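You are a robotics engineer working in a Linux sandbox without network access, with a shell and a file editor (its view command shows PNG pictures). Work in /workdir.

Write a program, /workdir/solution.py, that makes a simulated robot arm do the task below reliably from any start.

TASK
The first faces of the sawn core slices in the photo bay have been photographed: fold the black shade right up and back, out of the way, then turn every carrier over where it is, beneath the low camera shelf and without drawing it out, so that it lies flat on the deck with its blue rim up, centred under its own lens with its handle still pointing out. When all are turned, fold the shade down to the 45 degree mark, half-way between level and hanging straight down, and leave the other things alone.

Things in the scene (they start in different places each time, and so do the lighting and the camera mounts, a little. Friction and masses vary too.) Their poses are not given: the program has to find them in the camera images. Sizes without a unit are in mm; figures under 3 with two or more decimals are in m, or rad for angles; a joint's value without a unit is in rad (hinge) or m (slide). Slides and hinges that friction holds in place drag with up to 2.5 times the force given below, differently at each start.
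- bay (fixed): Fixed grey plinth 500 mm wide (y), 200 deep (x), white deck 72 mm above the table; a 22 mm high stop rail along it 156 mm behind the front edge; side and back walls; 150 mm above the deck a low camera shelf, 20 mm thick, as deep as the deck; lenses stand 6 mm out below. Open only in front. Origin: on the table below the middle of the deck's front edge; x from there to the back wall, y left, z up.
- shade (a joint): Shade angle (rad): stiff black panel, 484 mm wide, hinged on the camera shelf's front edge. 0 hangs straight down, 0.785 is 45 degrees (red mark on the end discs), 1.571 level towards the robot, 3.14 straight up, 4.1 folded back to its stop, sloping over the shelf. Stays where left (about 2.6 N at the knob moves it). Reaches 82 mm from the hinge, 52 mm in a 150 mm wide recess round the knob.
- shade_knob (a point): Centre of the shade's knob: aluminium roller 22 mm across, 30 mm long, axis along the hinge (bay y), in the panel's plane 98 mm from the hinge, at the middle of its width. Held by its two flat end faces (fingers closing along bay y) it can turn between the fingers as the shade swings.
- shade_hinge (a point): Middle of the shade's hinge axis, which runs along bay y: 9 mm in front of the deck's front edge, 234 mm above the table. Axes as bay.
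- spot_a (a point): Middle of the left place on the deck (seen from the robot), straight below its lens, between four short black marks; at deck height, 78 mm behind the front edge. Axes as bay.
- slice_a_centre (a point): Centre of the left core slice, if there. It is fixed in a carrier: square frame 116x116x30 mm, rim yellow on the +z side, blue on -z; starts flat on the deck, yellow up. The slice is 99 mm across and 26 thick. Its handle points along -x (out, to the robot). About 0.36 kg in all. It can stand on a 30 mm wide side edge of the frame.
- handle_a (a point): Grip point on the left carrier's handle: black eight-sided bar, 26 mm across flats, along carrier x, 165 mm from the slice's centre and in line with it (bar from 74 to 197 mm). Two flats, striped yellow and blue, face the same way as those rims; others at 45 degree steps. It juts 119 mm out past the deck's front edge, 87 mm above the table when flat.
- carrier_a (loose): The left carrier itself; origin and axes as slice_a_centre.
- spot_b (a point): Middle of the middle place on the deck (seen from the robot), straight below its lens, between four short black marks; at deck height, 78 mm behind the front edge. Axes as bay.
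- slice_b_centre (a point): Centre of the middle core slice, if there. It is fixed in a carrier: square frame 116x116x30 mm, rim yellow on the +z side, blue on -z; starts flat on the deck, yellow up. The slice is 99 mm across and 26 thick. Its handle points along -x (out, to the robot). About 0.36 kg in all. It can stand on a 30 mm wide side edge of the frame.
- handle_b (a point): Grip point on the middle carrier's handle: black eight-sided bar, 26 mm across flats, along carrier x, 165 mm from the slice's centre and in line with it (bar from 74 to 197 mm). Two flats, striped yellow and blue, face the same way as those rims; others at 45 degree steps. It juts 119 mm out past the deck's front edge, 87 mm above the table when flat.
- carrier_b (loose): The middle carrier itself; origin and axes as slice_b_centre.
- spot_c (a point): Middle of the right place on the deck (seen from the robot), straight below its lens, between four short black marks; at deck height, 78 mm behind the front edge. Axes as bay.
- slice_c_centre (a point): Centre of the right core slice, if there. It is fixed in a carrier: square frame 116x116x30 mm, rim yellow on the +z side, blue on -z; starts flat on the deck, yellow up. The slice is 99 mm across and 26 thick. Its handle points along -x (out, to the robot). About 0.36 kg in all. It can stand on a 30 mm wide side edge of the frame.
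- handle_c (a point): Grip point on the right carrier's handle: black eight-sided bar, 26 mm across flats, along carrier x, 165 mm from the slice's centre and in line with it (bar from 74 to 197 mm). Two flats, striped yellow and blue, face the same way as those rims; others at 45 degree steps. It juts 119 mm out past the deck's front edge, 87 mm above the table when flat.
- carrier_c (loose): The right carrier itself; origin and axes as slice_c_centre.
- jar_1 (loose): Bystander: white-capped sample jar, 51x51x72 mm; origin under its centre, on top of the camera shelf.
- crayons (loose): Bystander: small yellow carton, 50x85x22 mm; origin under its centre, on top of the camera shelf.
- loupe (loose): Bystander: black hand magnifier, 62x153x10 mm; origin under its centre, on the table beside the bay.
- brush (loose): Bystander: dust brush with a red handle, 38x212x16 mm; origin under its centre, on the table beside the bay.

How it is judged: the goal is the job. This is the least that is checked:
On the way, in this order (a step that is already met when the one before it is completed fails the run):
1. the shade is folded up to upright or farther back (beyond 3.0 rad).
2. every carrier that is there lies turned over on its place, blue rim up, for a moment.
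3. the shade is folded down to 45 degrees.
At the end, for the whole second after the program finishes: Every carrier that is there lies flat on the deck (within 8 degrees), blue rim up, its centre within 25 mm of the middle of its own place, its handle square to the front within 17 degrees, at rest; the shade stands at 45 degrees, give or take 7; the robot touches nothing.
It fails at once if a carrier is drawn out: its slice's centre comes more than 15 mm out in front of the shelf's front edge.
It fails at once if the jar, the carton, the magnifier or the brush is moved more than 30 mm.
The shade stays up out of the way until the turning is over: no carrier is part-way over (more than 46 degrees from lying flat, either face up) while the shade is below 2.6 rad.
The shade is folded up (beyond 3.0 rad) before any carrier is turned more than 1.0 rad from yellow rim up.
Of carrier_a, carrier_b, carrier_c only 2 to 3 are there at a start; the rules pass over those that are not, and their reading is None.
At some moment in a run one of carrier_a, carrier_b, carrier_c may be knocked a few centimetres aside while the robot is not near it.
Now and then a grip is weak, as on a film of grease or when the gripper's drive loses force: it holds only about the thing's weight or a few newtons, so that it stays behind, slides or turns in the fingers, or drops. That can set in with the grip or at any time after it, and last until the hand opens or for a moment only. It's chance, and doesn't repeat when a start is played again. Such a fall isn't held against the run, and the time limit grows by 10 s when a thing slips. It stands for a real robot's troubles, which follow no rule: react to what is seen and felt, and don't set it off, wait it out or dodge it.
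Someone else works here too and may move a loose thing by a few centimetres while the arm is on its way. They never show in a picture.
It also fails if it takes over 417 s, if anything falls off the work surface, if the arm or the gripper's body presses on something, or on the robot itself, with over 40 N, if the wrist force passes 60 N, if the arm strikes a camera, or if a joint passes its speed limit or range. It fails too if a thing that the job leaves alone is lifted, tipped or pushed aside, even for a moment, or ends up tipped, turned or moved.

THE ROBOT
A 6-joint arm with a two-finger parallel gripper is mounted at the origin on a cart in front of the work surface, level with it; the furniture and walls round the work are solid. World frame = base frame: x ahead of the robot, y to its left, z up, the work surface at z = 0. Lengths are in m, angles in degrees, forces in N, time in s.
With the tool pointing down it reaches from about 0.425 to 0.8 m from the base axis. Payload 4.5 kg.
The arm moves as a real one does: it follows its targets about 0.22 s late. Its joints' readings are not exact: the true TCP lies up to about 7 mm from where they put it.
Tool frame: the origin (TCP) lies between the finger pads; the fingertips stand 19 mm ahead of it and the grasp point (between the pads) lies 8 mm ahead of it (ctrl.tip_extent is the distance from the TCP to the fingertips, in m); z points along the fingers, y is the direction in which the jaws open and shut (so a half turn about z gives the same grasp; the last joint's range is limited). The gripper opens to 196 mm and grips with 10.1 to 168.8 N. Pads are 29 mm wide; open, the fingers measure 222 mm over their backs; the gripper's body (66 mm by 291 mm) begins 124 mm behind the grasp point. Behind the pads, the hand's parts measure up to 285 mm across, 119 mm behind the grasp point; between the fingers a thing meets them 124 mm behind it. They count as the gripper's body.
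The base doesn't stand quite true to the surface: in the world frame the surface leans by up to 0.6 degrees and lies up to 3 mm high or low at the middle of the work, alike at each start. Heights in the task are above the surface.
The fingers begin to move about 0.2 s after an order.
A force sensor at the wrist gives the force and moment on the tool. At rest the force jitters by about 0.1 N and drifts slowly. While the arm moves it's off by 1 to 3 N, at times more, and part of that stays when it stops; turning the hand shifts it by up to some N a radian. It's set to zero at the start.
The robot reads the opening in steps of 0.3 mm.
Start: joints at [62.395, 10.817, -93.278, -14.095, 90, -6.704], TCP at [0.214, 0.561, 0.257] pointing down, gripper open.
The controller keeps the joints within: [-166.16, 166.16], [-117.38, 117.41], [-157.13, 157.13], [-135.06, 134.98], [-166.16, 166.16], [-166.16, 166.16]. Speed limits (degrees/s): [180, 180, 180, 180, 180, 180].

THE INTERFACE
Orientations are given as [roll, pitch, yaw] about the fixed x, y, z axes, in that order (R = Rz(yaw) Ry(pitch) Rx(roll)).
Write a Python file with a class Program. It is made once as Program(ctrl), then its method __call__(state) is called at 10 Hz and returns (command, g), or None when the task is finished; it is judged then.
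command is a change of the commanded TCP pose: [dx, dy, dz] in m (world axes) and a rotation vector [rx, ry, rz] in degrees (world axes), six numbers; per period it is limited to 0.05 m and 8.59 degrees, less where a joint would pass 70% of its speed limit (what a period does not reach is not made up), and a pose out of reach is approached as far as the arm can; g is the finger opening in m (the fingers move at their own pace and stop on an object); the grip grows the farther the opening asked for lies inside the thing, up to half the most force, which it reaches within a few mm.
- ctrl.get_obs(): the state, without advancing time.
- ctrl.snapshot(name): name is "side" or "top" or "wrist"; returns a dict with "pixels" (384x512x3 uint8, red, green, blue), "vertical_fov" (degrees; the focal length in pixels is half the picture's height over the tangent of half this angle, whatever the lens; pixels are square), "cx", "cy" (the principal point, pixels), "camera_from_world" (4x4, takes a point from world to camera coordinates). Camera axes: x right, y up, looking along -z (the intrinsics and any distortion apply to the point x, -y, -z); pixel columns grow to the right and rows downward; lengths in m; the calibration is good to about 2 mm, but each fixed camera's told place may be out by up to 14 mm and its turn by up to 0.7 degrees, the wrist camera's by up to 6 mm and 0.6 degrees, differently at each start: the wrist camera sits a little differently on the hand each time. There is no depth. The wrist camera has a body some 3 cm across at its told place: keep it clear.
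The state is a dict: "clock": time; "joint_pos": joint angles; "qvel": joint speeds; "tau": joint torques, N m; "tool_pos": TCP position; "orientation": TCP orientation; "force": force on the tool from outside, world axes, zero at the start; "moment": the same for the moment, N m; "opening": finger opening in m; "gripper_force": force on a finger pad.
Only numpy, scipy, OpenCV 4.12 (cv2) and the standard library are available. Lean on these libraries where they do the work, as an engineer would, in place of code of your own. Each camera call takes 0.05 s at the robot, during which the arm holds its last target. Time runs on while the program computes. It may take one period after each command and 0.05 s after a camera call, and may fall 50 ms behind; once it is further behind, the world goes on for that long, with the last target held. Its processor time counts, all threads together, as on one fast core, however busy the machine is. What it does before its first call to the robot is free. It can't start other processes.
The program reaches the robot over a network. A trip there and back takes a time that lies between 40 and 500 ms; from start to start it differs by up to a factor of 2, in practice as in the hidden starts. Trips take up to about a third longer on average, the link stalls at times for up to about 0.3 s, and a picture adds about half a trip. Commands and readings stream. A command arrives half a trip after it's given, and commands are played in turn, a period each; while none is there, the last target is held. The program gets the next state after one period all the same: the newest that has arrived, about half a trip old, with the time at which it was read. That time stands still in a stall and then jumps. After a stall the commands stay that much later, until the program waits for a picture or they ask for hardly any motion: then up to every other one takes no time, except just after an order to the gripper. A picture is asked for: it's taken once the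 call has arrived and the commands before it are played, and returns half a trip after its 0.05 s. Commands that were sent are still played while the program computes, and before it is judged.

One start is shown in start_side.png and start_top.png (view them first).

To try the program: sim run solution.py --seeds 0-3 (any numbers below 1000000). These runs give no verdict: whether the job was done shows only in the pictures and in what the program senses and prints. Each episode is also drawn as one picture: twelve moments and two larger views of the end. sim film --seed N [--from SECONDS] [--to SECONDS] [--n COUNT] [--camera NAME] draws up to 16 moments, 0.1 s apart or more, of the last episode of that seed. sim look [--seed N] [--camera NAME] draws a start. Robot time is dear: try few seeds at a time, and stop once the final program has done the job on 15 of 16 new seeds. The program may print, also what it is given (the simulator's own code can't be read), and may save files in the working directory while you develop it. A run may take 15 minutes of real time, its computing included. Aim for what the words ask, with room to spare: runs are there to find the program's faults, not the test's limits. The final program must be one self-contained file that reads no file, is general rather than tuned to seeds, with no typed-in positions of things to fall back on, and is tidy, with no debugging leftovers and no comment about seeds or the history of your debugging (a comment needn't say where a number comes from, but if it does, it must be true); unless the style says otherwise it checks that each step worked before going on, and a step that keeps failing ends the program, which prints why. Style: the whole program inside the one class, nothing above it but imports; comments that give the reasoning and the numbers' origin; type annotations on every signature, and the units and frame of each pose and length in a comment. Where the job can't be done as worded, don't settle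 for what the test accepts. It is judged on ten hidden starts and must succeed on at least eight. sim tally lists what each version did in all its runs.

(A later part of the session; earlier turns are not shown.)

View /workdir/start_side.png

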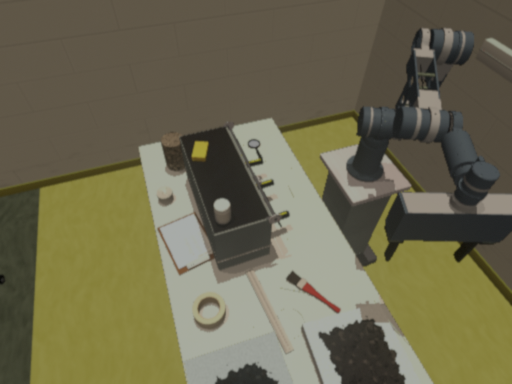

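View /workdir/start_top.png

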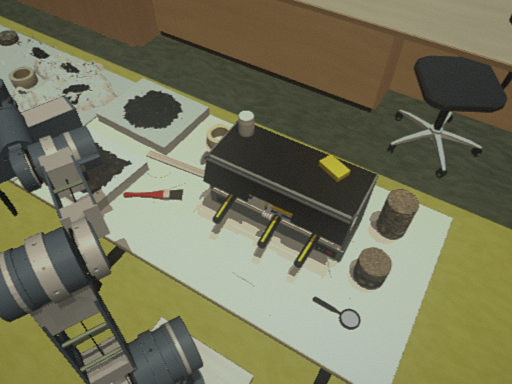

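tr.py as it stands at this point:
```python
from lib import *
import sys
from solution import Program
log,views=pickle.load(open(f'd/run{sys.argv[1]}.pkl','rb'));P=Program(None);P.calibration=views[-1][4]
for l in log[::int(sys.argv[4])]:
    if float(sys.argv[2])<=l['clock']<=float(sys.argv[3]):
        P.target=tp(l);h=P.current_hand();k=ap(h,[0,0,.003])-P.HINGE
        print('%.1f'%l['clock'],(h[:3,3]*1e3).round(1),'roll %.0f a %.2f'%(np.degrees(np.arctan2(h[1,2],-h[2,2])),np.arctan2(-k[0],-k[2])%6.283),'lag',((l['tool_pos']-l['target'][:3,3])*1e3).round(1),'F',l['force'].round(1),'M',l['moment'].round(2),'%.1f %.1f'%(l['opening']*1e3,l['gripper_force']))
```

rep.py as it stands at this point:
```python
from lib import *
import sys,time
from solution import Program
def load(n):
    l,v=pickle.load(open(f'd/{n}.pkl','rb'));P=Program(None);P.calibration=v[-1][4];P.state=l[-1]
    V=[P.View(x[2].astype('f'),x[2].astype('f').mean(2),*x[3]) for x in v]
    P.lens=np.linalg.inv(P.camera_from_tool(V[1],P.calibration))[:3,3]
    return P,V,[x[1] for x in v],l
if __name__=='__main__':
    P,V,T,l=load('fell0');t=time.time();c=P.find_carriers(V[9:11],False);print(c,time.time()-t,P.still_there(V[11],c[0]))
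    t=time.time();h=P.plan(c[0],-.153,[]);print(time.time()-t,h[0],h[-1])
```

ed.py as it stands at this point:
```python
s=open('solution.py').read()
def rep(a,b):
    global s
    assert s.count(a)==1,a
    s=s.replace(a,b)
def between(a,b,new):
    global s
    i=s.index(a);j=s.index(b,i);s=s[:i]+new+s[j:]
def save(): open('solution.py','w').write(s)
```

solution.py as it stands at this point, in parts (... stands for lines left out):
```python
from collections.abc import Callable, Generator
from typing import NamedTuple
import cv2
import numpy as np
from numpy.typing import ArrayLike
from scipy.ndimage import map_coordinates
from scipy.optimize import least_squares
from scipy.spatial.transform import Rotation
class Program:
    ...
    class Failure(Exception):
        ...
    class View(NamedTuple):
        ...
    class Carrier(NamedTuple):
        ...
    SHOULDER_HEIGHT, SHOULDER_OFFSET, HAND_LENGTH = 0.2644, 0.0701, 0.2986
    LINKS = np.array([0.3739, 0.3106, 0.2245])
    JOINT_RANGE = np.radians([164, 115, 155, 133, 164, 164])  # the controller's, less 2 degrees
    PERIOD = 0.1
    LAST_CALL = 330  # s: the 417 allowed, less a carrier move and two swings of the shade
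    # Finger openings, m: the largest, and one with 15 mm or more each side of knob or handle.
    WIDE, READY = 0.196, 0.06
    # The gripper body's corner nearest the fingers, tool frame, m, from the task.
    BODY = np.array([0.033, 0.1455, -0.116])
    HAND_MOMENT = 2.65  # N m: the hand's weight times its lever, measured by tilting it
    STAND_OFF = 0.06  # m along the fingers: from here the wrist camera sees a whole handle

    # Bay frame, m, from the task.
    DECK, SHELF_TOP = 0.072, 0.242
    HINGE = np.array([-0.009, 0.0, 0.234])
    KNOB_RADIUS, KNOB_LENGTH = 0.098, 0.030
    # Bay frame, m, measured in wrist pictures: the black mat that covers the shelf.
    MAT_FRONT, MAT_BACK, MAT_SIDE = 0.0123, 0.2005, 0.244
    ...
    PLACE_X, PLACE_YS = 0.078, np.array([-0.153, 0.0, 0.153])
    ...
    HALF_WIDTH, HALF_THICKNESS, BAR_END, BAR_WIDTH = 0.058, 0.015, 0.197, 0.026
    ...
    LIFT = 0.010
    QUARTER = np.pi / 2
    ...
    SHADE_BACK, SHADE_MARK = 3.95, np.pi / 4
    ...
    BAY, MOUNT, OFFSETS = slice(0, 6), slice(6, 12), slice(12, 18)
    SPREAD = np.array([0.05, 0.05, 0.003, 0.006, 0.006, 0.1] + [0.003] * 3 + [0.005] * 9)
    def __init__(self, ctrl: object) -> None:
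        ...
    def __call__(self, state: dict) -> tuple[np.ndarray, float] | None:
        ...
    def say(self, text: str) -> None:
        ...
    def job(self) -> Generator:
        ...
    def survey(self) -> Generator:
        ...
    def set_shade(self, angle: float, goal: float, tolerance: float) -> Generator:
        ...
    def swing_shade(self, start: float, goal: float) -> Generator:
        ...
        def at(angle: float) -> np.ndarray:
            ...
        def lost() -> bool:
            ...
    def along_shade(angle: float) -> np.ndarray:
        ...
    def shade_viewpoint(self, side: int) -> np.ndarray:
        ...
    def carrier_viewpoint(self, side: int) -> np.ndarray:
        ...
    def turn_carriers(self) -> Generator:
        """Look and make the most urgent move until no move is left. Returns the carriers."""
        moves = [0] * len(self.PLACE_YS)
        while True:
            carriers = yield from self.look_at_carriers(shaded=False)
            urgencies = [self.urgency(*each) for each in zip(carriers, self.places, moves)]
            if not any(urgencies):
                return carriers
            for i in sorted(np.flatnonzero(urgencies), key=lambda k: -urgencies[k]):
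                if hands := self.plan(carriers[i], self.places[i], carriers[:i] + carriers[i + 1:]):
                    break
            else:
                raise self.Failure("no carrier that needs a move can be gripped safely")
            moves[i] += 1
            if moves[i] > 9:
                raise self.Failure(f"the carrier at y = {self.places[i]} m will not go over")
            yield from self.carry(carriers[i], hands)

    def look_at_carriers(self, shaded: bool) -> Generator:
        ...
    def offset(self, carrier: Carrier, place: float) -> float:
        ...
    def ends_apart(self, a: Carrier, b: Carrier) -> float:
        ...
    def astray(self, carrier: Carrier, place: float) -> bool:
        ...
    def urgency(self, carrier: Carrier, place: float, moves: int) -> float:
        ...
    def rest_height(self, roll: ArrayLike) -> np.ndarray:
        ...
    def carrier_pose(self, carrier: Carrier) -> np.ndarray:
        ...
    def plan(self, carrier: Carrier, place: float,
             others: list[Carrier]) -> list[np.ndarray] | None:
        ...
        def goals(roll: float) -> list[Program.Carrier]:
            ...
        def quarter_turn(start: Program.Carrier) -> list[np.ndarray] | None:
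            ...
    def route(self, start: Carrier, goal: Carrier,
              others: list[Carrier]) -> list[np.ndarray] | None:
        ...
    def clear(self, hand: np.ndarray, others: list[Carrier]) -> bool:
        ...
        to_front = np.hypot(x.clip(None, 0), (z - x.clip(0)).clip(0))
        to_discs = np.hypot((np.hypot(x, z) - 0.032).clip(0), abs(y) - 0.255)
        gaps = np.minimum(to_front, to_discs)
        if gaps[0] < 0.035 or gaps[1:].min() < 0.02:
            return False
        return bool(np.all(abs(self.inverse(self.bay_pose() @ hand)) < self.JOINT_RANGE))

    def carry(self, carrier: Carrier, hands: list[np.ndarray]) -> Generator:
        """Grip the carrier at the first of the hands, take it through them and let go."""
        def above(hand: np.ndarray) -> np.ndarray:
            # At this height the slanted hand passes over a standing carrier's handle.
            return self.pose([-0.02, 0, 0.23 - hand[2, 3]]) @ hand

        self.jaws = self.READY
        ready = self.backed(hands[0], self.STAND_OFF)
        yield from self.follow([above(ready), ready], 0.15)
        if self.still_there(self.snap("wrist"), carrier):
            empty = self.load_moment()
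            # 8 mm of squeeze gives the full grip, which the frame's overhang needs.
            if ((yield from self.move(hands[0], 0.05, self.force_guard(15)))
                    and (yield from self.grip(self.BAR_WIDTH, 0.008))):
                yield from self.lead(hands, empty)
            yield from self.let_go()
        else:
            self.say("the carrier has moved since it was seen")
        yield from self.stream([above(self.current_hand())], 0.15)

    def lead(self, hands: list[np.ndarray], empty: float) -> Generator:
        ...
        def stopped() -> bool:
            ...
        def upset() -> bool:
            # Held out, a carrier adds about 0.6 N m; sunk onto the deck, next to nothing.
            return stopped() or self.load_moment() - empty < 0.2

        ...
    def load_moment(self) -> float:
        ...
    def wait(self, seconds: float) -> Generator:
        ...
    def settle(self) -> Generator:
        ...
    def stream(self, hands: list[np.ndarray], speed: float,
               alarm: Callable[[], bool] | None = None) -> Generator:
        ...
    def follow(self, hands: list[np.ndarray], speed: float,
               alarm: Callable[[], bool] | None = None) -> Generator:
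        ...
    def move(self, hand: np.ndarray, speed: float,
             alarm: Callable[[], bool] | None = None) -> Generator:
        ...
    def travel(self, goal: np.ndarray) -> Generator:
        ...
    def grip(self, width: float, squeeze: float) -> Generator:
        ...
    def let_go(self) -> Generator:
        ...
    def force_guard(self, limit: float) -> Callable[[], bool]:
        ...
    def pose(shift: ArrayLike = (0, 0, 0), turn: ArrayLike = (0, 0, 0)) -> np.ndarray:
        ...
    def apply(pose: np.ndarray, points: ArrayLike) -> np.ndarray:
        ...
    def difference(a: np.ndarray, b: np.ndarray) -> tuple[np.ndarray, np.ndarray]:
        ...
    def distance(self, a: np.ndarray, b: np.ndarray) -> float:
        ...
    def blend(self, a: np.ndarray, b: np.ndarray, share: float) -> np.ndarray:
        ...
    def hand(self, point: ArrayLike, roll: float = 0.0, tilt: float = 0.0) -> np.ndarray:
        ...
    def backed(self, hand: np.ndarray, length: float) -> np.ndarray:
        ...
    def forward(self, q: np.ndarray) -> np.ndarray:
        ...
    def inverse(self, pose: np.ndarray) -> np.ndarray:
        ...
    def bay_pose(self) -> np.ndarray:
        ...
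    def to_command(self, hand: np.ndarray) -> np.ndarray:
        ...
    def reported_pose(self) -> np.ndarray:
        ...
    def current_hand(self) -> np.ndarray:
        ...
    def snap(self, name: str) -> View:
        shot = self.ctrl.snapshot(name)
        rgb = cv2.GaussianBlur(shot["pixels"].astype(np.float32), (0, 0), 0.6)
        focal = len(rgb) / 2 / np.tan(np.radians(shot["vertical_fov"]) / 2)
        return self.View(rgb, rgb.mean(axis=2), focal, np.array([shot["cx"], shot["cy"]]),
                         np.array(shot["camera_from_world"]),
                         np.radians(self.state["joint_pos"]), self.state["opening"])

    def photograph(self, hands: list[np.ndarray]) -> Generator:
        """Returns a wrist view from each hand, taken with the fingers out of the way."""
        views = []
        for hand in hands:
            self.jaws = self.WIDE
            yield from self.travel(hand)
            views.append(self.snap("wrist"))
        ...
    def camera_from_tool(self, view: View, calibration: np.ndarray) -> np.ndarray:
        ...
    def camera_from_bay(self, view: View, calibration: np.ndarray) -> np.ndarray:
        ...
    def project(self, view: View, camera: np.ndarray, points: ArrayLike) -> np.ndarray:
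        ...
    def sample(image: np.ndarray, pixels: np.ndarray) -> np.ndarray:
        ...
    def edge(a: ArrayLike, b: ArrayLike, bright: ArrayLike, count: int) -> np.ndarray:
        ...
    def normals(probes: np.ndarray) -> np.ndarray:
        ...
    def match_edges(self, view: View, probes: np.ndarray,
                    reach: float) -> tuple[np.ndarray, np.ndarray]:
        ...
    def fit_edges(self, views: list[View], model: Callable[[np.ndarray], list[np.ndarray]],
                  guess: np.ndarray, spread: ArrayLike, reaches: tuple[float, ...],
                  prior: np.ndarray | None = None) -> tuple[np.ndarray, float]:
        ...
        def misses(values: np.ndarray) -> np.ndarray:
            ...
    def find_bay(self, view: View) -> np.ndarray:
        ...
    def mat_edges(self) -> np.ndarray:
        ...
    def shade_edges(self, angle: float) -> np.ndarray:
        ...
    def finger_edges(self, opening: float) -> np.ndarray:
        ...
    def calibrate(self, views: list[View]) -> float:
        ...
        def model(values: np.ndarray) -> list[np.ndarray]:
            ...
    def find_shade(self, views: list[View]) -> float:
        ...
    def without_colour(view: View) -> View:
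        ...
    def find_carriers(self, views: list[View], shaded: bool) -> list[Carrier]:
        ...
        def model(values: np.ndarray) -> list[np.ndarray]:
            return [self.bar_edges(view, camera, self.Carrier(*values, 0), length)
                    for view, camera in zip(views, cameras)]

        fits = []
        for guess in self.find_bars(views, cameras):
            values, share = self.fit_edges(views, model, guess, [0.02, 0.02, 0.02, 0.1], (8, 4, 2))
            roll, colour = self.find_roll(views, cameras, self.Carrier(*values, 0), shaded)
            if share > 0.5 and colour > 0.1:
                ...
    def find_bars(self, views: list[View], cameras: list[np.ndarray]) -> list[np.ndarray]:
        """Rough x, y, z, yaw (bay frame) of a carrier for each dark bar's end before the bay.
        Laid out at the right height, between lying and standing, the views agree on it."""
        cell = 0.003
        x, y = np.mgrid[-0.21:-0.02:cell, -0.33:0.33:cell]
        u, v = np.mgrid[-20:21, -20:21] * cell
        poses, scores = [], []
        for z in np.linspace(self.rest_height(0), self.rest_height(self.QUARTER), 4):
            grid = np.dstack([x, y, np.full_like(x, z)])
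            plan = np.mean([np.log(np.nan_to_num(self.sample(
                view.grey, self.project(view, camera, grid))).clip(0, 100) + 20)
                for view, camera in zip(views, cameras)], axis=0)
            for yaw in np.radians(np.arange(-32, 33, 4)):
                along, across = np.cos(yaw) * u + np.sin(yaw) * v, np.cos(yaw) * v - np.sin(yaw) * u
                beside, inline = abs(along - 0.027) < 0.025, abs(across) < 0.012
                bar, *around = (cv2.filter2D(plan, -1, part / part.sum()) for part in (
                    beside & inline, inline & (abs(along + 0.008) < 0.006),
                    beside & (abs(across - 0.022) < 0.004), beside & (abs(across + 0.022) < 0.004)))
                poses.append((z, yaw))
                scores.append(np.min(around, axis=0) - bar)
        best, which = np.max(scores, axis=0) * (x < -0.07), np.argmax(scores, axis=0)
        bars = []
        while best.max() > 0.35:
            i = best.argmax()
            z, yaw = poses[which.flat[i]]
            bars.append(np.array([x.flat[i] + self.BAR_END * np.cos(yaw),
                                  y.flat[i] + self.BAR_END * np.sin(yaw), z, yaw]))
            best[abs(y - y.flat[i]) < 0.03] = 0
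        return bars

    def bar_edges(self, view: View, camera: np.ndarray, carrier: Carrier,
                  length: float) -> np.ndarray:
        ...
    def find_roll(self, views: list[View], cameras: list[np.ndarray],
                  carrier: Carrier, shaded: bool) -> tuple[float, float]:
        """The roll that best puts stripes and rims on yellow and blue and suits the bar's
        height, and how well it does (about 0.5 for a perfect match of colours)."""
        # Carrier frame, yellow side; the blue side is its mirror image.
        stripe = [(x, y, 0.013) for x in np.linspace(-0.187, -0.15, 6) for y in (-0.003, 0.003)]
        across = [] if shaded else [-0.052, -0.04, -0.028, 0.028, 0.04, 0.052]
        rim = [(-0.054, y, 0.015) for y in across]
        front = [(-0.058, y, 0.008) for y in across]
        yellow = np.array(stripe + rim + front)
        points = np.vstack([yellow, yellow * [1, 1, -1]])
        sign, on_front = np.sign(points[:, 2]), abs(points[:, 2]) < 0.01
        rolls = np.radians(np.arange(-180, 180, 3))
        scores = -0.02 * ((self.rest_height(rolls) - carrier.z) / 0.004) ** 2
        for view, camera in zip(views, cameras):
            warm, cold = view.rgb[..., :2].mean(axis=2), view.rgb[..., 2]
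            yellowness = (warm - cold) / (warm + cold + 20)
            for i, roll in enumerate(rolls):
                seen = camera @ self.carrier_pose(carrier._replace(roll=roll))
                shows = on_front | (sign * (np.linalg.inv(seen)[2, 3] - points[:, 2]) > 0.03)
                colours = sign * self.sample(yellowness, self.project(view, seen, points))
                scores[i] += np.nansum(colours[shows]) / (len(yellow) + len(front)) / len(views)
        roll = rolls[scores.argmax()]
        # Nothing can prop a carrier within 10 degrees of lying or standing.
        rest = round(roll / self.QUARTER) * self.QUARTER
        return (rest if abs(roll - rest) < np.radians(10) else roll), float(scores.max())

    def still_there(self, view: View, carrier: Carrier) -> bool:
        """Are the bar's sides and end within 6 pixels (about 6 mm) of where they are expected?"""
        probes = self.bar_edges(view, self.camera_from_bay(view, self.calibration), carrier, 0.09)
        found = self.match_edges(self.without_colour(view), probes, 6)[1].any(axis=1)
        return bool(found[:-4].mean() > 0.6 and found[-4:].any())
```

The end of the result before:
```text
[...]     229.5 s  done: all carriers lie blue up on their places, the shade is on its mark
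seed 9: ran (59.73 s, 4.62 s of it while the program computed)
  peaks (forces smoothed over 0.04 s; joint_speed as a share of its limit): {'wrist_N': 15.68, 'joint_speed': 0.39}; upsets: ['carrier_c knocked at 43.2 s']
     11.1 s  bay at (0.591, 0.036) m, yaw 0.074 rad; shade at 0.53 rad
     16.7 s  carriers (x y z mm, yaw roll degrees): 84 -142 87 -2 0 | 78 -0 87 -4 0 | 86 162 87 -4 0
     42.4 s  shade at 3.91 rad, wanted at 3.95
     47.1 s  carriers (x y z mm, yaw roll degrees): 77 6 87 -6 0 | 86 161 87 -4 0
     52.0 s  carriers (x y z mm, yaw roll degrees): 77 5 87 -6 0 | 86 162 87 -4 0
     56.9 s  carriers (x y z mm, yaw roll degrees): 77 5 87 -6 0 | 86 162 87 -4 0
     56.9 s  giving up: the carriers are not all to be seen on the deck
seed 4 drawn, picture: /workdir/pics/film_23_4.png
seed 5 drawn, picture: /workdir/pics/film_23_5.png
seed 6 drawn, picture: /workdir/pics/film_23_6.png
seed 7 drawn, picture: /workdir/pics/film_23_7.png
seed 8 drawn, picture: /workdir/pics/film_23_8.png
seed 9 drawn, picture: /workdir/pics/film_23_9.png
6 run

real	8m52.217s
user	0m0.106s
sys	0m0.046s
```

```bash
cd /workdir; python3 tr.py 6 96.5 102 2 | cut -c1-150; echo;python3 tr.py 8 117 122 2 | cut -c1-150; python3 -c "
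from rep import *
v=[]
for n,I in(('run4',(-6,-5,-1)),('run5',(11,-3,-1)),('run9',(7,-6,-5))):
  P,V,T,l=load(n);v+=[V[i].rgb[:260].astype('u1') for i in I]
cv2.imwrite('d/a.png',cv2.resize(np.vstack([np.hstack(v[i:i+3]) for i in range(0,len(v),3)]),None,fx=1.3,fy=1.3)[:,:,::-1])"
```

View /workdir/d/a.png

```text
96.6 [-88.8   7.2 137.5] roll -45 a 0.68 lag [-0.1  0.5  0.5] F [ 0.  -0.5 -0.3] M [1.8  0.69 0.01] 60.1 0.0
96.8 [-88.7   7.  137.2] roll -45 a 0.67 lag [0.1 0.2 0.2] F [-0.  -0.4 -0.3] M [1.83 0.69 0.01] 60.1 0.0
97.0 [-88.7   6.9 137.1] roll -45 a 0.67 lag [0.1 0.1 0.2] F [ 0.2 -0.4 -0.3] M [1.81 0.69 0.01] 60.1 0.0
97.2 [-88.7   6.9 137.1] roll -45 a 0.67 lag [0.1 0.1 0.1] F [ 0.1 -0.4 -0.3] M [1.82 0.7  0.01] 60.1 0.0
97.4 [-88.7   6.9 137.1] roll -45 a 0.67 lag [0.1 0.1 0.1] F [ 0.2 -0.6 -0.4] M [1.8  0.69 0.01] 43.1 0.0
97.6 [-88.5   6.7 137.3] roll -45 a 0.67 lag [ 0.2 -0.   0.4] F [-0.8 -0.4  1.1] M [ 1.59  0.78 -0.15] 25.5 84.3
97.8 [-88.4   6.6 137.4] roll -45 a 0.67 lag [ 0.3 -0.1 -0. ] F [ 0.5 -1.   1.3] M [ 1.42  0.44 -0.06] 25.8 18.2
98.0 [-88.4   6.6 137.4] roll -45 a 0.67 lag [ 0.3 -0.1 -3.4] F [ 0.6 -0.9  1.3] M [ 1.43  0.45 -0.04] 25.8 17.8
98.0 [-88.4   6.6 137.4] roll -45 a 0.67 lag [ 0.3 -0.1 -7.6] F [ 0.6 -0.9  1.4] M [ 1.41  0.44 -0.04] 25.8 17.8
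98.4 [-88.9   6.4 137.5] roll -45 a 0.68 lag [-0.2 -0.3 -9.4] F [ 1.  -0.5  0.5] M [1.75 0.52 0.15] 25.8 17.8
98.6 [-89.2   6.7 139.1] roll -45 a 0.69 lag [-0.5 -0.  -7.8] F [ 1.   0.2 -2.2] M [2.23 0.88 0.16] 25.8 17.8
98.8 [-88.9   6.9 143.2] roll -45 a 0.71 lag [-0.2  0.2 -3.7] F [ 0.3 -0.3 -1.8] M [2.19 0.88 0.13] 25.8 17.8
99.0 [-88.8   7.  146.1] roll -45 a 0.72 lag [-0.1  0.2 -0.8] F [ 0.3 -0.  -1.4] M [2.18 0.88 0.14] 25.8 17.8
99.2 [-88.8   7.  146.8] roll -45 a 0.73 lag [-0.1  0.2 -0.2] F [ 0.3 -0.1 -1.4] M [2.18 0.89 0.13] 25.8 17.8
99.4 [-88.8   7.  146.9] roll -45 a 0.73 lag [-0.   0.2  3.4] F [ 0.3 -0.1 -1.4] M [2.19 0.91 0.12] 25.8 17.8
99.6 [-88.7   6.9 147. ] roll -45 a 0.73 lag [0.  0.1 9.1] F [ 0.1 -0.2 -1.4] M [2.19 0.93 0.12] 25.8 17.8
99.8 [-88.7   6.9 147.1] roll -45 a 0.73 lag [ 0.1  0.1 10.1] F [-0.5 -0.3 -1.6] M [2.17 1.03 0.02] 25.8 17.8
100.0 [-88.1   6.9 143.8] roll -45 a 0.71 lag [0.7 0.1 6.9] F [-0.1 -1.3  0.2] M [ 1.71  0.58 -0.24] 25.8 17.8
100.2 [-88.5   6.7 138.8] roll -45 a 0.68 lag [ 0.3 -0.1  1.9] F [-0.1 -1.2 -0.1] M [ 1.75  0.59 -0.18] 25.8 17.8
100.4 [-88.3   6.7 137.9] roll -45 a 0.68 lag [ 0.5 -0.1  1. ] F [ 0.1 -1.4  2.9] M [ 1.11  0.47 -0.26] 25.8 17.8
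100.6 [-88.4   6.6 137.6] roll -45 a 0.67 lag [ 0.4 -0.1  0.6] F [ 0.6 -1.4  2.9] M [ 1.07  0.37 -0.2 ] 25.8 17.8
100.7 [-88.4   6.6 137.5] roll -45 a 0.67 lag [ 0.4 -0.1  0.6] F [ 0.7 -1.4  2.9] M [ 1.09  0.35 -0.18] 25.8 17.8
101.0 [-88.7   6.9 136.9] roll -45 a 0.67 lag [-0.   0.1 -0. ] F [0.7 0.  0.1] M [1.87 0.69 0.05] 28.4 0.0
101.2 [-89.1   7.  136.5] roll -45 a 0.67 lag [ 0.  -0.7 -1.5] F [ 0.4 -0.4  0.2] M [1.78 0.68 0.02] 58.0 0.0
101.4 [-89.1   7.  136.5] roll -45 a 0.67 lag [ 2.8 -8.  -9.2] F [ 0.5 -0.3  0.2] M [1.79 0.68 0.03] 60.1 0.0
101.6 [-89.1   7.  136.5] roll -45 a 0.67 lag [  7.2 -19.8 -21.5] F [ 0.4 -0.3  0.3] M [1.78 0.69 0.02] 60.1 0.0
101.8 [-90.1   8.  136.7] roll -45 a 0.68 lag [ 10.5 -30.7 -33.6] F [ 0.5 -1.  -0.5] M [1.82 0.71 0.01] 60.1 0.0
102.0 [-91.   14.5 144.1] roll -45 a 0.72 lag [ 11.7 -31.7 -33.9] F [ 0.6 -1.3  0. ] M [1.79 0.68 0.02] 60.1 0.0

117.0 [ -87.  -159.5  135.9] roll 45 a 0.66 lag [-0.7  0.3 -1.1] F [-0.3  0.9 -0.1] M [-1.84  0.59  0.02] 60.1 0.0
117.2 [ -87.  -159.3  135.7] roll 45 a 0.66 lag [-0.6  0.5 -1.3] F [-0.4  0.8  0. ] M [-1.85  0.58  0.01] 60.1 0.0
117.4 [ -87.  -159.3  135.7] roll 45 a 0.66 lag [-0.6  0.5 -1.3] F [-0.5  1.   0.1] M [-1.85  0.58  0.  ] 60.1 0.0
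117.6 [ -87.  -159.3  135.6] roll 45 a 0.66 lag [-0.6  0.6 -1.4] F [-0.3  0.8  0. ] M [-1.84  0.59 -0.  ] 58.3 0.0
117.8 [ -86.9 -159.3  135.7] roll 45 a 0.66 lag [-0.6  0.6 -1.3] F [-0.5 -0.3 -0.2] M [-2.02  0.44  0.29] 25.8 34.8
118.0 [ -86.8 -159.1  135.8] roll 45 a 0.66 lag [-0.4  0.7 -1.2] F [-1.1  1.5  1.9] M [-1.34  0.53  0.24] 25.5 76.1
118.2 [ -86.8 -159.1  135.8] roll 45 a 0.66 lag [-0.4  0.7 -3.1] F [-1.1  1.5  2.1] M [-1.33  0.54  0.25] 25.5 74.5
118.4 [ -86.8 -159.1  135.8] roll 45 a 0.66 lag [-0.5  0.7 -7.3] F [-1.3  1.5  2.1] M [-1.34  0.54  0.25] 25.5 74.5
118.5 [ -86.8 -159.1  135.8] roll 45 a 0.66 lag [ -0.5   0.7 -10.7] F [-1.3  1.5  2.1] M [-1.33  0.54  0.24] 25.5 74.5
118.8 [ -87.4 -158.8  137.2] roll 45 a 0.67 lag [-1.   1.1 -9.8] F [ 0.   0.9 -2.2] M [-2.27  0.81 -0.09] 25.5 74.5
119.0 [ -87.2 -159.   140.1] roll 45 a 0.68 lag [-0.9  0.9 -6.9] F [ 0.1  0.5 -2.2] M [-2.28  0.84 -0.09] 25.5 74.5
119.2 [ -87.  -159.2  143.5] roll 45 a 0.70 lag [-0.7  0.6 -3.5] F [-0.1  0.  -1.8] M [-2.28  0.83 -0.11] 25.5 74.5
119.4 [ -87.  -159.2  145.2] roll 45 a 0.71 lag [-0.7  0.6 -1.8] F [-0.4  0.5 -1.8] M [-2.28  0.82 -0.1 ] 25.5 74.5
119.6 [ -87.  -159.2  145.5] roll 45 a 0.71 lag [-0.7  0.6 -1.5] F [-0.3  0.5 -2. ] M [-2.29  0.83 -0.1 ] 25.5 74.5
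119.8 [ -87.  -159.2  145.6] roll 45 a 0.71 lag [-0.7  0.6 -0.5] F [-0.2  0.4 -2.1] M [-2.3   0.82 -0.1 ] 25.5 74.5
120.0 [ -87.  -159.2  145.6] roll 45 a 0.71 lag [-0.6  0.6  5.2] F [-0.2  0.5 -2.1] M [-2.3   0.85 -0.08] 25.5 74.5
120.2 [ -87.  -159.2  145.6] roll 45 a 0.71 lag [-0.6  0.5  8.6] F [-0.4  0.5 -2. ] M [-2.29  0.86 -0.09] 25.5 74.5
120.4 [ -86.5 -159.6  144.5] roll 45 a 0.70 lag [-0.2  0.1  7.5] F [-0.8  1.  -0.2] M [-1.88  0.6   0.17] 25.5 74.5
120.6 [ -86.7 -159.3  139.5] roll 45 a 0.67 lag [-0.3  0.4  2.5] F [-0.3  1.5 -0.9] M [-1.79  0.41  0.21] 25.5 74.5
120.8 [ -86.7 -159.2  136.8] roll 45 a 0.66 lag [-0.3  0.6 -0.2] F [-1.1  1.6  2.6] M [-1.19  0.39  0.25] 25.5 74.5
121.0 [ -86.6 -159.2  136.1] roll 45 a 0.66 lag [-0.3  0.6 -0.9] F [-0.9  2.1  2.8] M [-1.08  0.29  0.27] 25.5 74.5
121.2 [ -86.7 -159.2  135.9] roll 45 a 0.66 lag [-0.3  0.6 -1.1] F [-0.7  2.3  2.7] M [-1.03  0.22  0.26] 25.5 74.5
121.4 [ -86.7 -159.1  135.8] roll 45 a 0.66 lag [-0.4  0.6 -1.2] F [-0.4  2.2  2.9] M [-1.03  0.17  0.23] 25.5 74.5
121.6 [ -87.3 -159.3  135.3] roll 45 a 0.66 lag [-1.   0.6 -1.7] F [-0.5  0.9 -0.5] M [-1.83  0.59  0.02] 42.8 0.0
121.8 [ -87.3 -159.3  135.2] roll 45 a 0.66 lag [ 0.3  4.5 -5.8] F [-0.3  0.9 -0.4] M [-1.83  0.57 -0.  ] 59.5 0.0
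```

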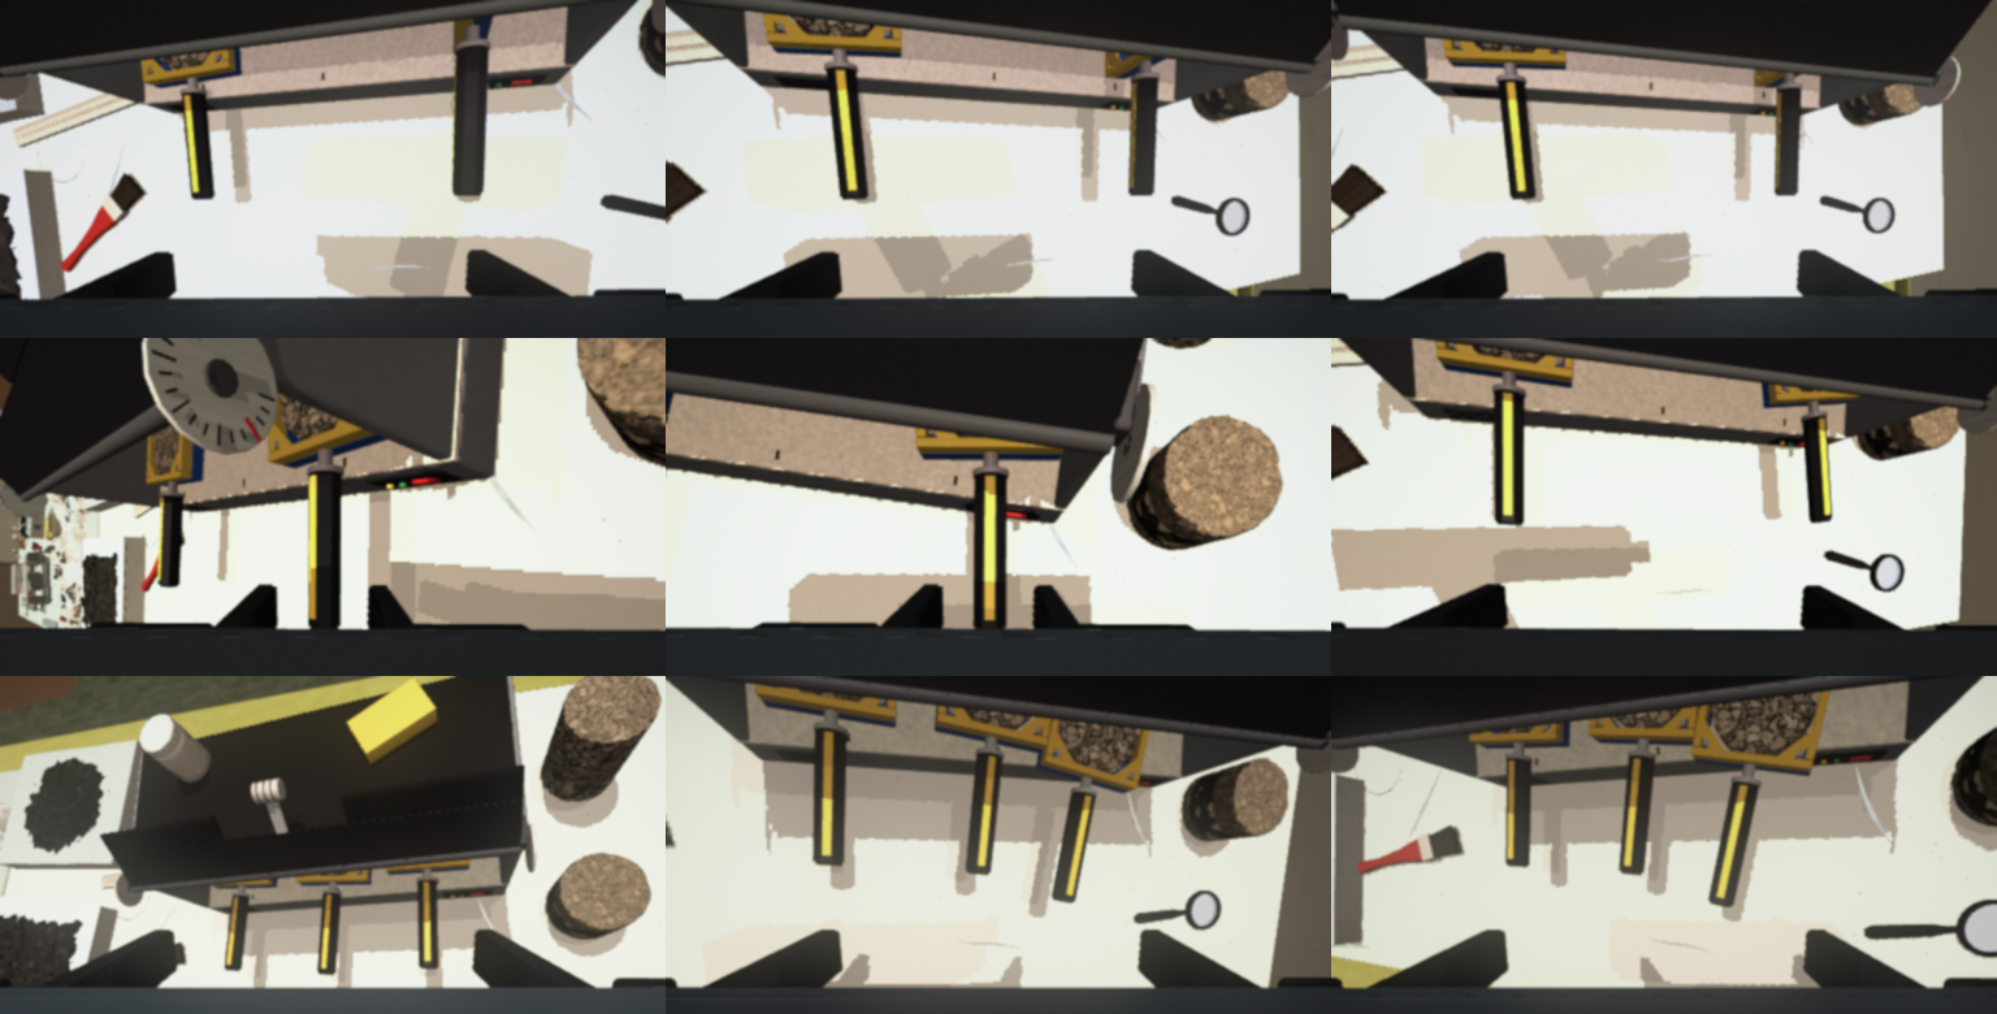

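```bash
cd /workdir; cat > t4.py <<'E'
from rep import *
def dbg(P,views,shaded=False):
    fe,fr=P.fit_edges,P.find_roll
    def f(*a): r=fe(*a);print('  ',a[2],r[0],round(r[1],2),end=' ');return r
    def g(*a): r=fr(*a);print(np.round(r,2));return r
    P.fit_edges,P.find_roll=f,g;r=P.find_carriers(views,shaded);P.fit_edges,P.find_roll=fe,fr;return r
if __name__=='__main__':
  for n in('run4','run9'):
    P,V,T,l=load(n);print(n);dbg(P,V[-6:-4])
  for n in (2,3,4,6,7,8):
    P,V,T,l=load(f'run{n}');out=[];cur=[]
    for s in l:
        P.state=s;m=P.load_moment()
        if s['jaws']<.02:
            if abs(s['qvel'][4])>4: cur.append(m-e)
        else:
            if cur: out.append('%.2f/%.2f'%(min(cur),np.median(cur)));cur=[]
            e=m
    print(n,*out)
E
python3 t4.py
```

```text
run4
   [0.08  0.153 0.087 0.   ] [0.0768 0.1603 0.0867 0.0536] 1.0 [0.   0.25]
   [-0.0026  0.3723  0.087   0.2793] [0.017  0.3617 0.0913 0.2973] 0.05 [0.   0.02]
   [ 0.0795 -0.1637  0.13   -0.0698] [ 0.079  -0.1518  0.1298  0.0071] 0.95 [-1.57  0.1 ]
   [ 0.093  -0.3981  0.087  -0.4189] [ 0.0937 -0.3965  0.0853 -0.4234] 0.02 [ 0. -0.]
   [-0.0031  0.1805  0.13   -0.4887] [-0.027   0.1491  0.125  -0.7332] 0.25 [0.79 0.07]
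   [ 0.0351  0.1296  0.13   -0.5585] [ 0.0274  0.1043  0.131  -0.6862] 0.14 [1.05 0.04]
   [0.0291 0.2244 0.1013 0.5585] [0.0448 0.1673 0.0877 0.1244] 0.23 [0.   0.05]
run9
   [0.08  0.024 0.087 0.   ] [ 0.0767  0.0055  0.088  -0.1097] 1.0 [0.   0.23]
   [ 0.0871  0.1496  0.087  -0.1396] [ 0.086   0.161   0.0873 -0.0708] 0.94 [0.  0.2]
   [ 0.0921 -0.1794  0.087  -0.5585] [ 0.1009 -0.1592  0.0874 -0.4058] 0.11 [0.   0.14]
   [-0.015  -0.3951  0.087  -0.4189] [-0.0099 -0.3896  0.0798 -0.4065] 0.06 [ 0.   -0.05]
   [ 0.105  -0.0249  0.087   0.4189] [ 0.1008 -0.0142  0.0907  0.4783] 0.17 [0.   0.09]
   [-0.0241  0.4045  0.087   0.4887] [-0.0241  0.4045  0.087   0.4887] 0.0 [0.   0.01]
   [0.108  0.2241 0.1157 0.4189] [0.1117 0.2119 0.1027 0.308 ] 0.14 [0.26 0.07]
2 0.71/0.76 0.72/0.74 0.66/0.70 -0.20/0.02 0.72/0.74 0.68/0.70
3 0.71/0.72 0.71/0.73 0.69/0.71 0.65/0.68 0.65/0.69 0.69/0.72 0.68/0.70
4 0.68/0.72
6 0.65/0.68 0.66/0.68 0.64/0.69 0.61/0.64
7 0.70/0.73 -0.13/0.73 -0.51/0.67 0.60/0.62
8 0.71/0.71 0.71/0.72 0.61/0.64 0.67/0.72 0.70/0.73
```

```bash
cd /workdir; python3 - <<'E'
from ed import *
rep(".clip(0, 100) + 20)",".clip(40, 160) + 20)")
rep("while best.max() > 0.35:","while best.max() > 0.25 and len(bars) < 10:")
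rep("best[abs(y - y.flat[i]) < 0.03] = 0","best[np.hypot(x - x.flat[i], y - y.flat[i]) < 0.03] = 0")
rep("if share > 0.5 and colour > 0.1:","if share > 0.55 and colour > 0.02:")
rep("and how well it does (about 0.5 for a perfect match of colours).","and how well it does (0 for no colour at all).")
rep("adds about 0.6 N m; sunk onto the deck, next to nothing.","adds about 0.7 N m; sunk onto the deck, about 0.2 (measured).")
rep("empty < 0.2\n","empty < 0.35\n")
rep("STAND_OFF = 0.06  # m along the fingers: from here the wrist camera sees a whole handle","STAND_OFF = 0.07  # m along the fingers, from where a thing is approached and left")
between('''        """Are the bar's sides and end within''','''        return bool(found[:-4]''','''        """Are the bar's sides, and one end or the other, within 6 pixels (about 6 mm) of where
        they are expected? The gripper's body may hide the outer end, an end disc the inner."""
        camera = self.camera_from_bay(view, self.calibration)
        outline = self.bar_edges(view, camera, carrier, 0.09)
        facing = self.carrier_pose(carrier._replace(roll=self.roll_of(self.current_hand())))
        collar = self.edge([-0.074, -0.004, 0.013], [-0.074, 0.004, 0.013], [1, 0, 0], 4)
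        probes = np.vstack([outline, self.project(view, camera @ facing, collar)])
        found = self.match_edges(self.without_colour(view), probes, 6)[1].any(axis=1)
''')
rep("        facing = self.carrier_pose(carrier._replace(roll=self.roll_of(self.current_hand())))\n","""        _, y, z = np.linalg.inv(camera)[:3, 3] - carrier[:3]
        facing = self.carrier_pose(carrier._replace(roll=np.arctan2(-y, z)))
""")
rep("found[:-4].mean() > 0.6 and found[-4:].any()","found[:-8].mean() > 0.6 and found[-8:].sum() >= 2")
rep('''        moves = [0] * len(self.PLACE_YS)
''','''        moves = [0] * len(self.PLACE_YS)
        missed = None
''')
rep('''            yield from self.carry(carriers[i], hands)
''','''            # If the close look missed a carrier that had not moved, it is not asked again.
            sure = missed is not None and self.ends_apart(missed, carriers[i]) < 0.004
            missed = None if (yield from self.carry(carriers[i], hands, sure)) else carriers[i]
''')
rep('''hands: list[np.ndarray]) -> Generator:
        """Grip the carrier at the first of the hands, take it through them and let go."""''','''hands: list[np.ndarray], sure: bool) -> Generator:
        """Grip the carrier at the first of the hands, take it through them and let go. Unless
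        sure, first look whether it is still there. Returns whether it was."""''')
rep('''        if self.still_there(self.snap("wrist"), carrier):
''','''        there = sure or self.still_there(self.snap("wrist"), carrier)
        if there:
''')
rep('''        yield from self.stream([above(self.current_hand())], 0.15)
''','''        yield from self.stream([above(self.current_hand())], 0.15)
        return there
''')
rep('"the carrier has moved since it was seen"','"the carrier is not where it was seen"')
save()
E
cat > t5.py <<'E'
from rep import *
for n in sys.argv[1:]:
    P,V,T,l=load('run'+n);i=5;cs=[];print('==',n,'peak force at',max((round(np.linalg.norm(s['force']),1),s['clock']) for s in l));inv=np.linalg.inv(P.bay_pose())
    fe,fr=P.fit_edges,P.find_roll;rec=[]
    def f(*a): r=fe(*a);rec.append([r[1]]);return r
    def g(*a): r=fr(*a);rec[-1].append(r[1]);return r
    P.fit_edges,P.find_roll=f,g;sh=True
    while i<len(V):
        h=inv@P.forward(V[i].joints)
        if V[i].opening<.1:
            c=min(cs,key=lambda c:abs(c.y-ap(h,[0,0,.07])[1]))
            print('   there',*[int(P.still_there(V[i],c._replace(x=c.x+a,y=c.y+b))) for a,b in((0,0),(.02,0),(-.02,0),(0,.015))]);i+=1
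        elif h[2,3]>.36: sh=P.find_shade(V[i:i+2])<2;i+=2
        else:
            rec.clear();cs=P.find_carriers(V[i:i+2],sh);print('%.0f'%T[i],len(cs),[round(np.degrees(c.roll)) for c in cs],*['%.2f/%.2f'%tuple(r) for r in sorted(rec)[::-1][:4]],len(rec));i+=2
E
OMP_NUM_THREADS=1 python3 t5.py 2 3 4 5 6 7 8 9
```

```text
== 2 peak force at (np.float64(24.9), 232.7083)
42 3 [0, 0, 0] 1.00/0.25 0.97/0.25 0.97/0.23 0.34/0.04 10
   there 1 1 0 0
68 3 [-90, 0, 0] 1.00/0.25 0.97/0.23 0.94/0.21 0.33/0.18 10
   there 1 0 0 0
89 3 [-90, 0, 0] 1.00/0.25 0.97/0.23 0.97/0.15 0.38/0.05 10
   there 1 1 0 0
116 3 [-180, 0, 0] 1.00/0.25 0.97/0.23 0.89/0.17 0.36/0.04 10
   there 1 0 0 0
141 3 [-180, 90, 0] 0.97/0.22 0.95/0.15 0.88/0.17 0.20/0.11 10
   there 1 0 0 0
165 3 [-180, -180, 0] 1.00/0.20 0.97/0.23 0.84/0.17 0.17/0.10 10
   there 1 0 0 0
191 3 [-180, -180, 90] 1.00/0.20 0.97/0.14 0.86/0.17 0.42/0.04 10
   there 1 0 0 0
218 3 [-180, -180, -180] 1.00/0.20 1.00/0.15 0.86/0.17 0.17/0.07 10
248 3 [-180, -180, -180] 1.00/0.30 0.89/0.32 0.86/0.36 0.81/0.26 10
254 3 [-180, -180, -180] 1.00/0.29 0.95/0.37 0.92/0.32 0.80/0.30 10
259 3 [-180, -180, -180] 1.00/0.29 0.98/0.38 0.94/0.30 0.78/0.30 10
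== 3 peak force at (np.float64(19.9), 250.725)
42 3 [0, 0, 0] 0.88/0.24 0.81/0.25 0.80/0.23 0.16/0.12 10
   there 1 0 0 0
62 3 [0, 0, 0] 1.00/0.24 0.84/0.24 0.81/0.26 0.69/0.17 10
   there 1 0 0 0
83 3 [0, 0, 0] 1.00/0.26 1.00/0.24 0.86/0.24 0.14/0.12 10
   there 1 0 0 0
109 3 [-90, 0, 0] 1.00/0.26 0.94/0.15 0.88/0.24 0.17/0.10 10
   there 1 1 0 0
135 3 [-180, 0, 0] 1.00/0.26 1.00/0.16 0.88/0.24 0.17/0.11 10
   there 1 0 0 0
160 3 [-180, 90, 0] 1.00/0.16 0.97/0.15 0.86/0.24 0.59/0.03 10
   there 1 0 0 0
184 3 [-180, -180, 0] 1.00/0.19 1.00/0.16 0.86/0.24 0.17/0.07 10
   there 1 0 0 0
209 3 [-180, -180, 90] 1.00/0.19 1.00/0.16 0.95/0.17 0.19/0.08 10
   there 1 0 0 0
236 3 [-180, -180, -180] 1.00/0.20 1.00/0.16 0.91/0.17 0.20/0.04 10
266 3 [-180, -180, -180] 1.00/0.32 0.95/0.31 0.75/0.27 0.75/0.27 10
271 3 [-180, -180, 180] 1.00/0.32 0.94/0.30 0.78/0.26 0.62/0.21 10
276 3 [-180, -180, -180] 1.00/0.32 0.95/0.28 0.78/0.31 0.66/0.25 10
== 4 peak force at (np.float64(15.9), 29.3083)
15 2 [0, 0] 1.00/0.40 1.00/0.36 0.88/0.40 0.88/0.38 10
48 2 [0, 0] 1.00/0.25 0.95/0.21 0.39/0.04 0.38/0.20 10
   there 1 1 0 0
72 2 [-90, 0] 1.00/0.25 0.95/0.10 0.14/0.10 0.12/0.11 10
77 2 [-90, 0] 1.00/0.24 0.95/0.09 0.28/0.18 0.22/0.06 10
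82 2 [-90, 0] 0.98/0.23 0.94/0.09 0.30/0.06 0.20/0.03 10
== 5 peak force at (np.float64(17.0), 27.3833)
14 2 [0, 0] 1.00/0.38 0.88/0.38 0.88/0.37 0.84/0.38 10
44 2 [0, 0] 1.00/0.22 0.80/0.22 0.50/0.06 0.19/0.11 10
   there 1 0 0 0
54 2 [0, 0] 1.00/0.22 0.75/0.23 0.34/0.07 0.16/0.10 10
   there 1 0 0 0
65 2 [0, 0] 0.94/0.22 0.78/0.23 0.62/0.07 0.34/0.07 10
   there 1 1 0 0
76 2 [0, 0] 0.94/0.23 0.80/0.22 0.62/0.07 0.41/0.06 10
   there 1 1 0 0
86 2 [0, 0] 0.94/0.23 0.80/0.23 0.62/0.07 0.39/0.06 10
   there 1 1 0 0
96 2 [0, 0] 0.94/0.22 0.78/0.22 0.62/0.07 0.34/0.07 10
   there 1 1 0 0
106 2 [0, 0] 0.94/0.23 0.78/0.22 0.62/0.07 0.39/0.06 10
   there 1 1 0 0
116 2 [0, 0] 0.94/0.23 0.80/0.23 0.62/0.07 0.36/0.07 10
   there 1 1 0 0
126 2 [0, 0] 0.94/0.23 0.78/0.22 0.62/0.07 0.36/0.07 10
   there 1 1 0 0
137 2 [0, 0] 0.94/0.23 0.81/0.22 0.62/0.07 0.41/0.06 10
== 6 peak force at (np.float64(16.6), 190.025)
14 2 [0, 0] 1.00/0.42 1.00/0.40 0.88/0.41 0.83/0.43 10
45 2 [0, 0] 1.00/0.27 0.91/0.25 0.56/0.04 0.44/0.06 10
   there 1 0 0 0
65 2 [0, 0] 1.00/0.26 0.98/0.24 0.42/0.03 0.34/0.14 10
   there 1 0 0 0
88 2 [90, 0] 1.00/0.24 0.95/0.17 0.62/0.03 0.41/0.03 10
   there 1 0 0 0
105 2 [90, 0] 1.00/0.24 0.94/0.16 0.62/0.03 0.42/0.03 10
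   there 1 0 0 0
128 2 [-180, 0] 1.00/0.25 1.00/0.24 0.39/0.03 0.30/0.03 10
   there 1 0 0 0
151 2 [-180, 90] 1.00/0.25 0.91/0.15 0.62/0.04 0.30/0.03 10
   there 1 0 1 0
175 2 [-180, -180] 1.00/0.24 1.00/0.21 0.62/0.02 0.22/0.04 10
204 2 [-180, -180] 1.00/0.39 0.95/0.38 0.83/0.39 0.61/0.32 10
== 7 peak force at (np.float64(22.6), 174.725)
15 2 [0, 0] 1.00/0.41 0.98/0.39 0.80/0.41 0.69/0.39 10
46 2 [0, 0] 1.00/0.28 1.00/0.24 0.73/0.26 0.45/0.05 10
   there 1 0 0 0
65 2 [0, 0] 1.00/0.28 1.00/0.25 0.62/0.08 0.12/0.08 10
   there 1 0 0 0
89 2 [90, 0] 1.00/0.25 0.91/0.13 0.62/0.08 0.62/0.04 10
   there 1 0 0 0
112 2 [-180, 0] 1.00/0.25 1.00/0.23 0.62/0.08 0.16/0.05 10
   there 1 0 0 0
135 2 [-180, 90] 1.00/0.23 0.89/0.17 0.14/0.06 0.14/0.04 10
   there 1 0 1 0
160 2 [-180, -180] 1.00/0.23 1.00/0.21 0.62/0.02 0.17/0.09 10
189 2 [-180, -180] 1.00/0.39 0.94/0.35 0.84/0.38 0.78/0.38 10
== 8 peak force at (np.float64(13.4), 27.975)
14 2 [0, 0] 1.00/0.39 1.00/0.38 0.88/0.38 0.88/0.38 10
46 2 [0, 0] 1.00/0.25 0.95/0.26 0.58/0.07 0.55/0.20 10
   there 1 1 0 0
64 2 [0, 0] 1.00/0.24 0.94/0.24 0.77/0.22 0.27/0.09 10
   there 1 0 0 0
82 2 [0, 0] 1.00/0.25 0.94/0.24 0.45/0.05 0.20/0.15 10
   there 1 0 0 0
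107 2 [-90, 0] 1.00/0.26 0.89/0.15 0.20/0.08 0.16/0.09 10
   there 1 1 0 0
126 2 [-90, 0] 1.00/0.26 0.92/0.16 0.17/0.04 0.16/0.12 10
   there 1 1 1 0
150 2 [-180, 0] 1.00/0.25 0.95/0.19 0.33/0.06 0.12/0.11 10
   there 1 0 0 0
172 2 [-180, 90] 0.97/0.18 0.92/0.15 0.56/0.04 0.16/0.07 10
   there 1 1 0 0
198 2 [-180, -180] 1.00/0.20 0.94/0.19 0.16/0.07 0.14/0.09 10
227 2 [-180, -180] 0.97/0.34 0.92/0.31 0.69/0.22 0.38/0.24 10
== 9 peak force at (np.float64(16.9), 27.9417)
14 3 [0, 0, 0] 1.00/0.34 1.00/0.33 0.97/0.33 0.88/0.37 10
45 3 [0, 0, 0] 1.00/0.23 1.00/0.22 0.94/0.21 0.67/0.07 10
50 3 [0, 0, 0] 1.00/0.22 1.00/0.22 0.95/0.20 0.62/0.18 10
54 3 [0, 0, 0] 1.00/0.22 1.00/0.21 0.95/0.19 0.88/0.19 10
```

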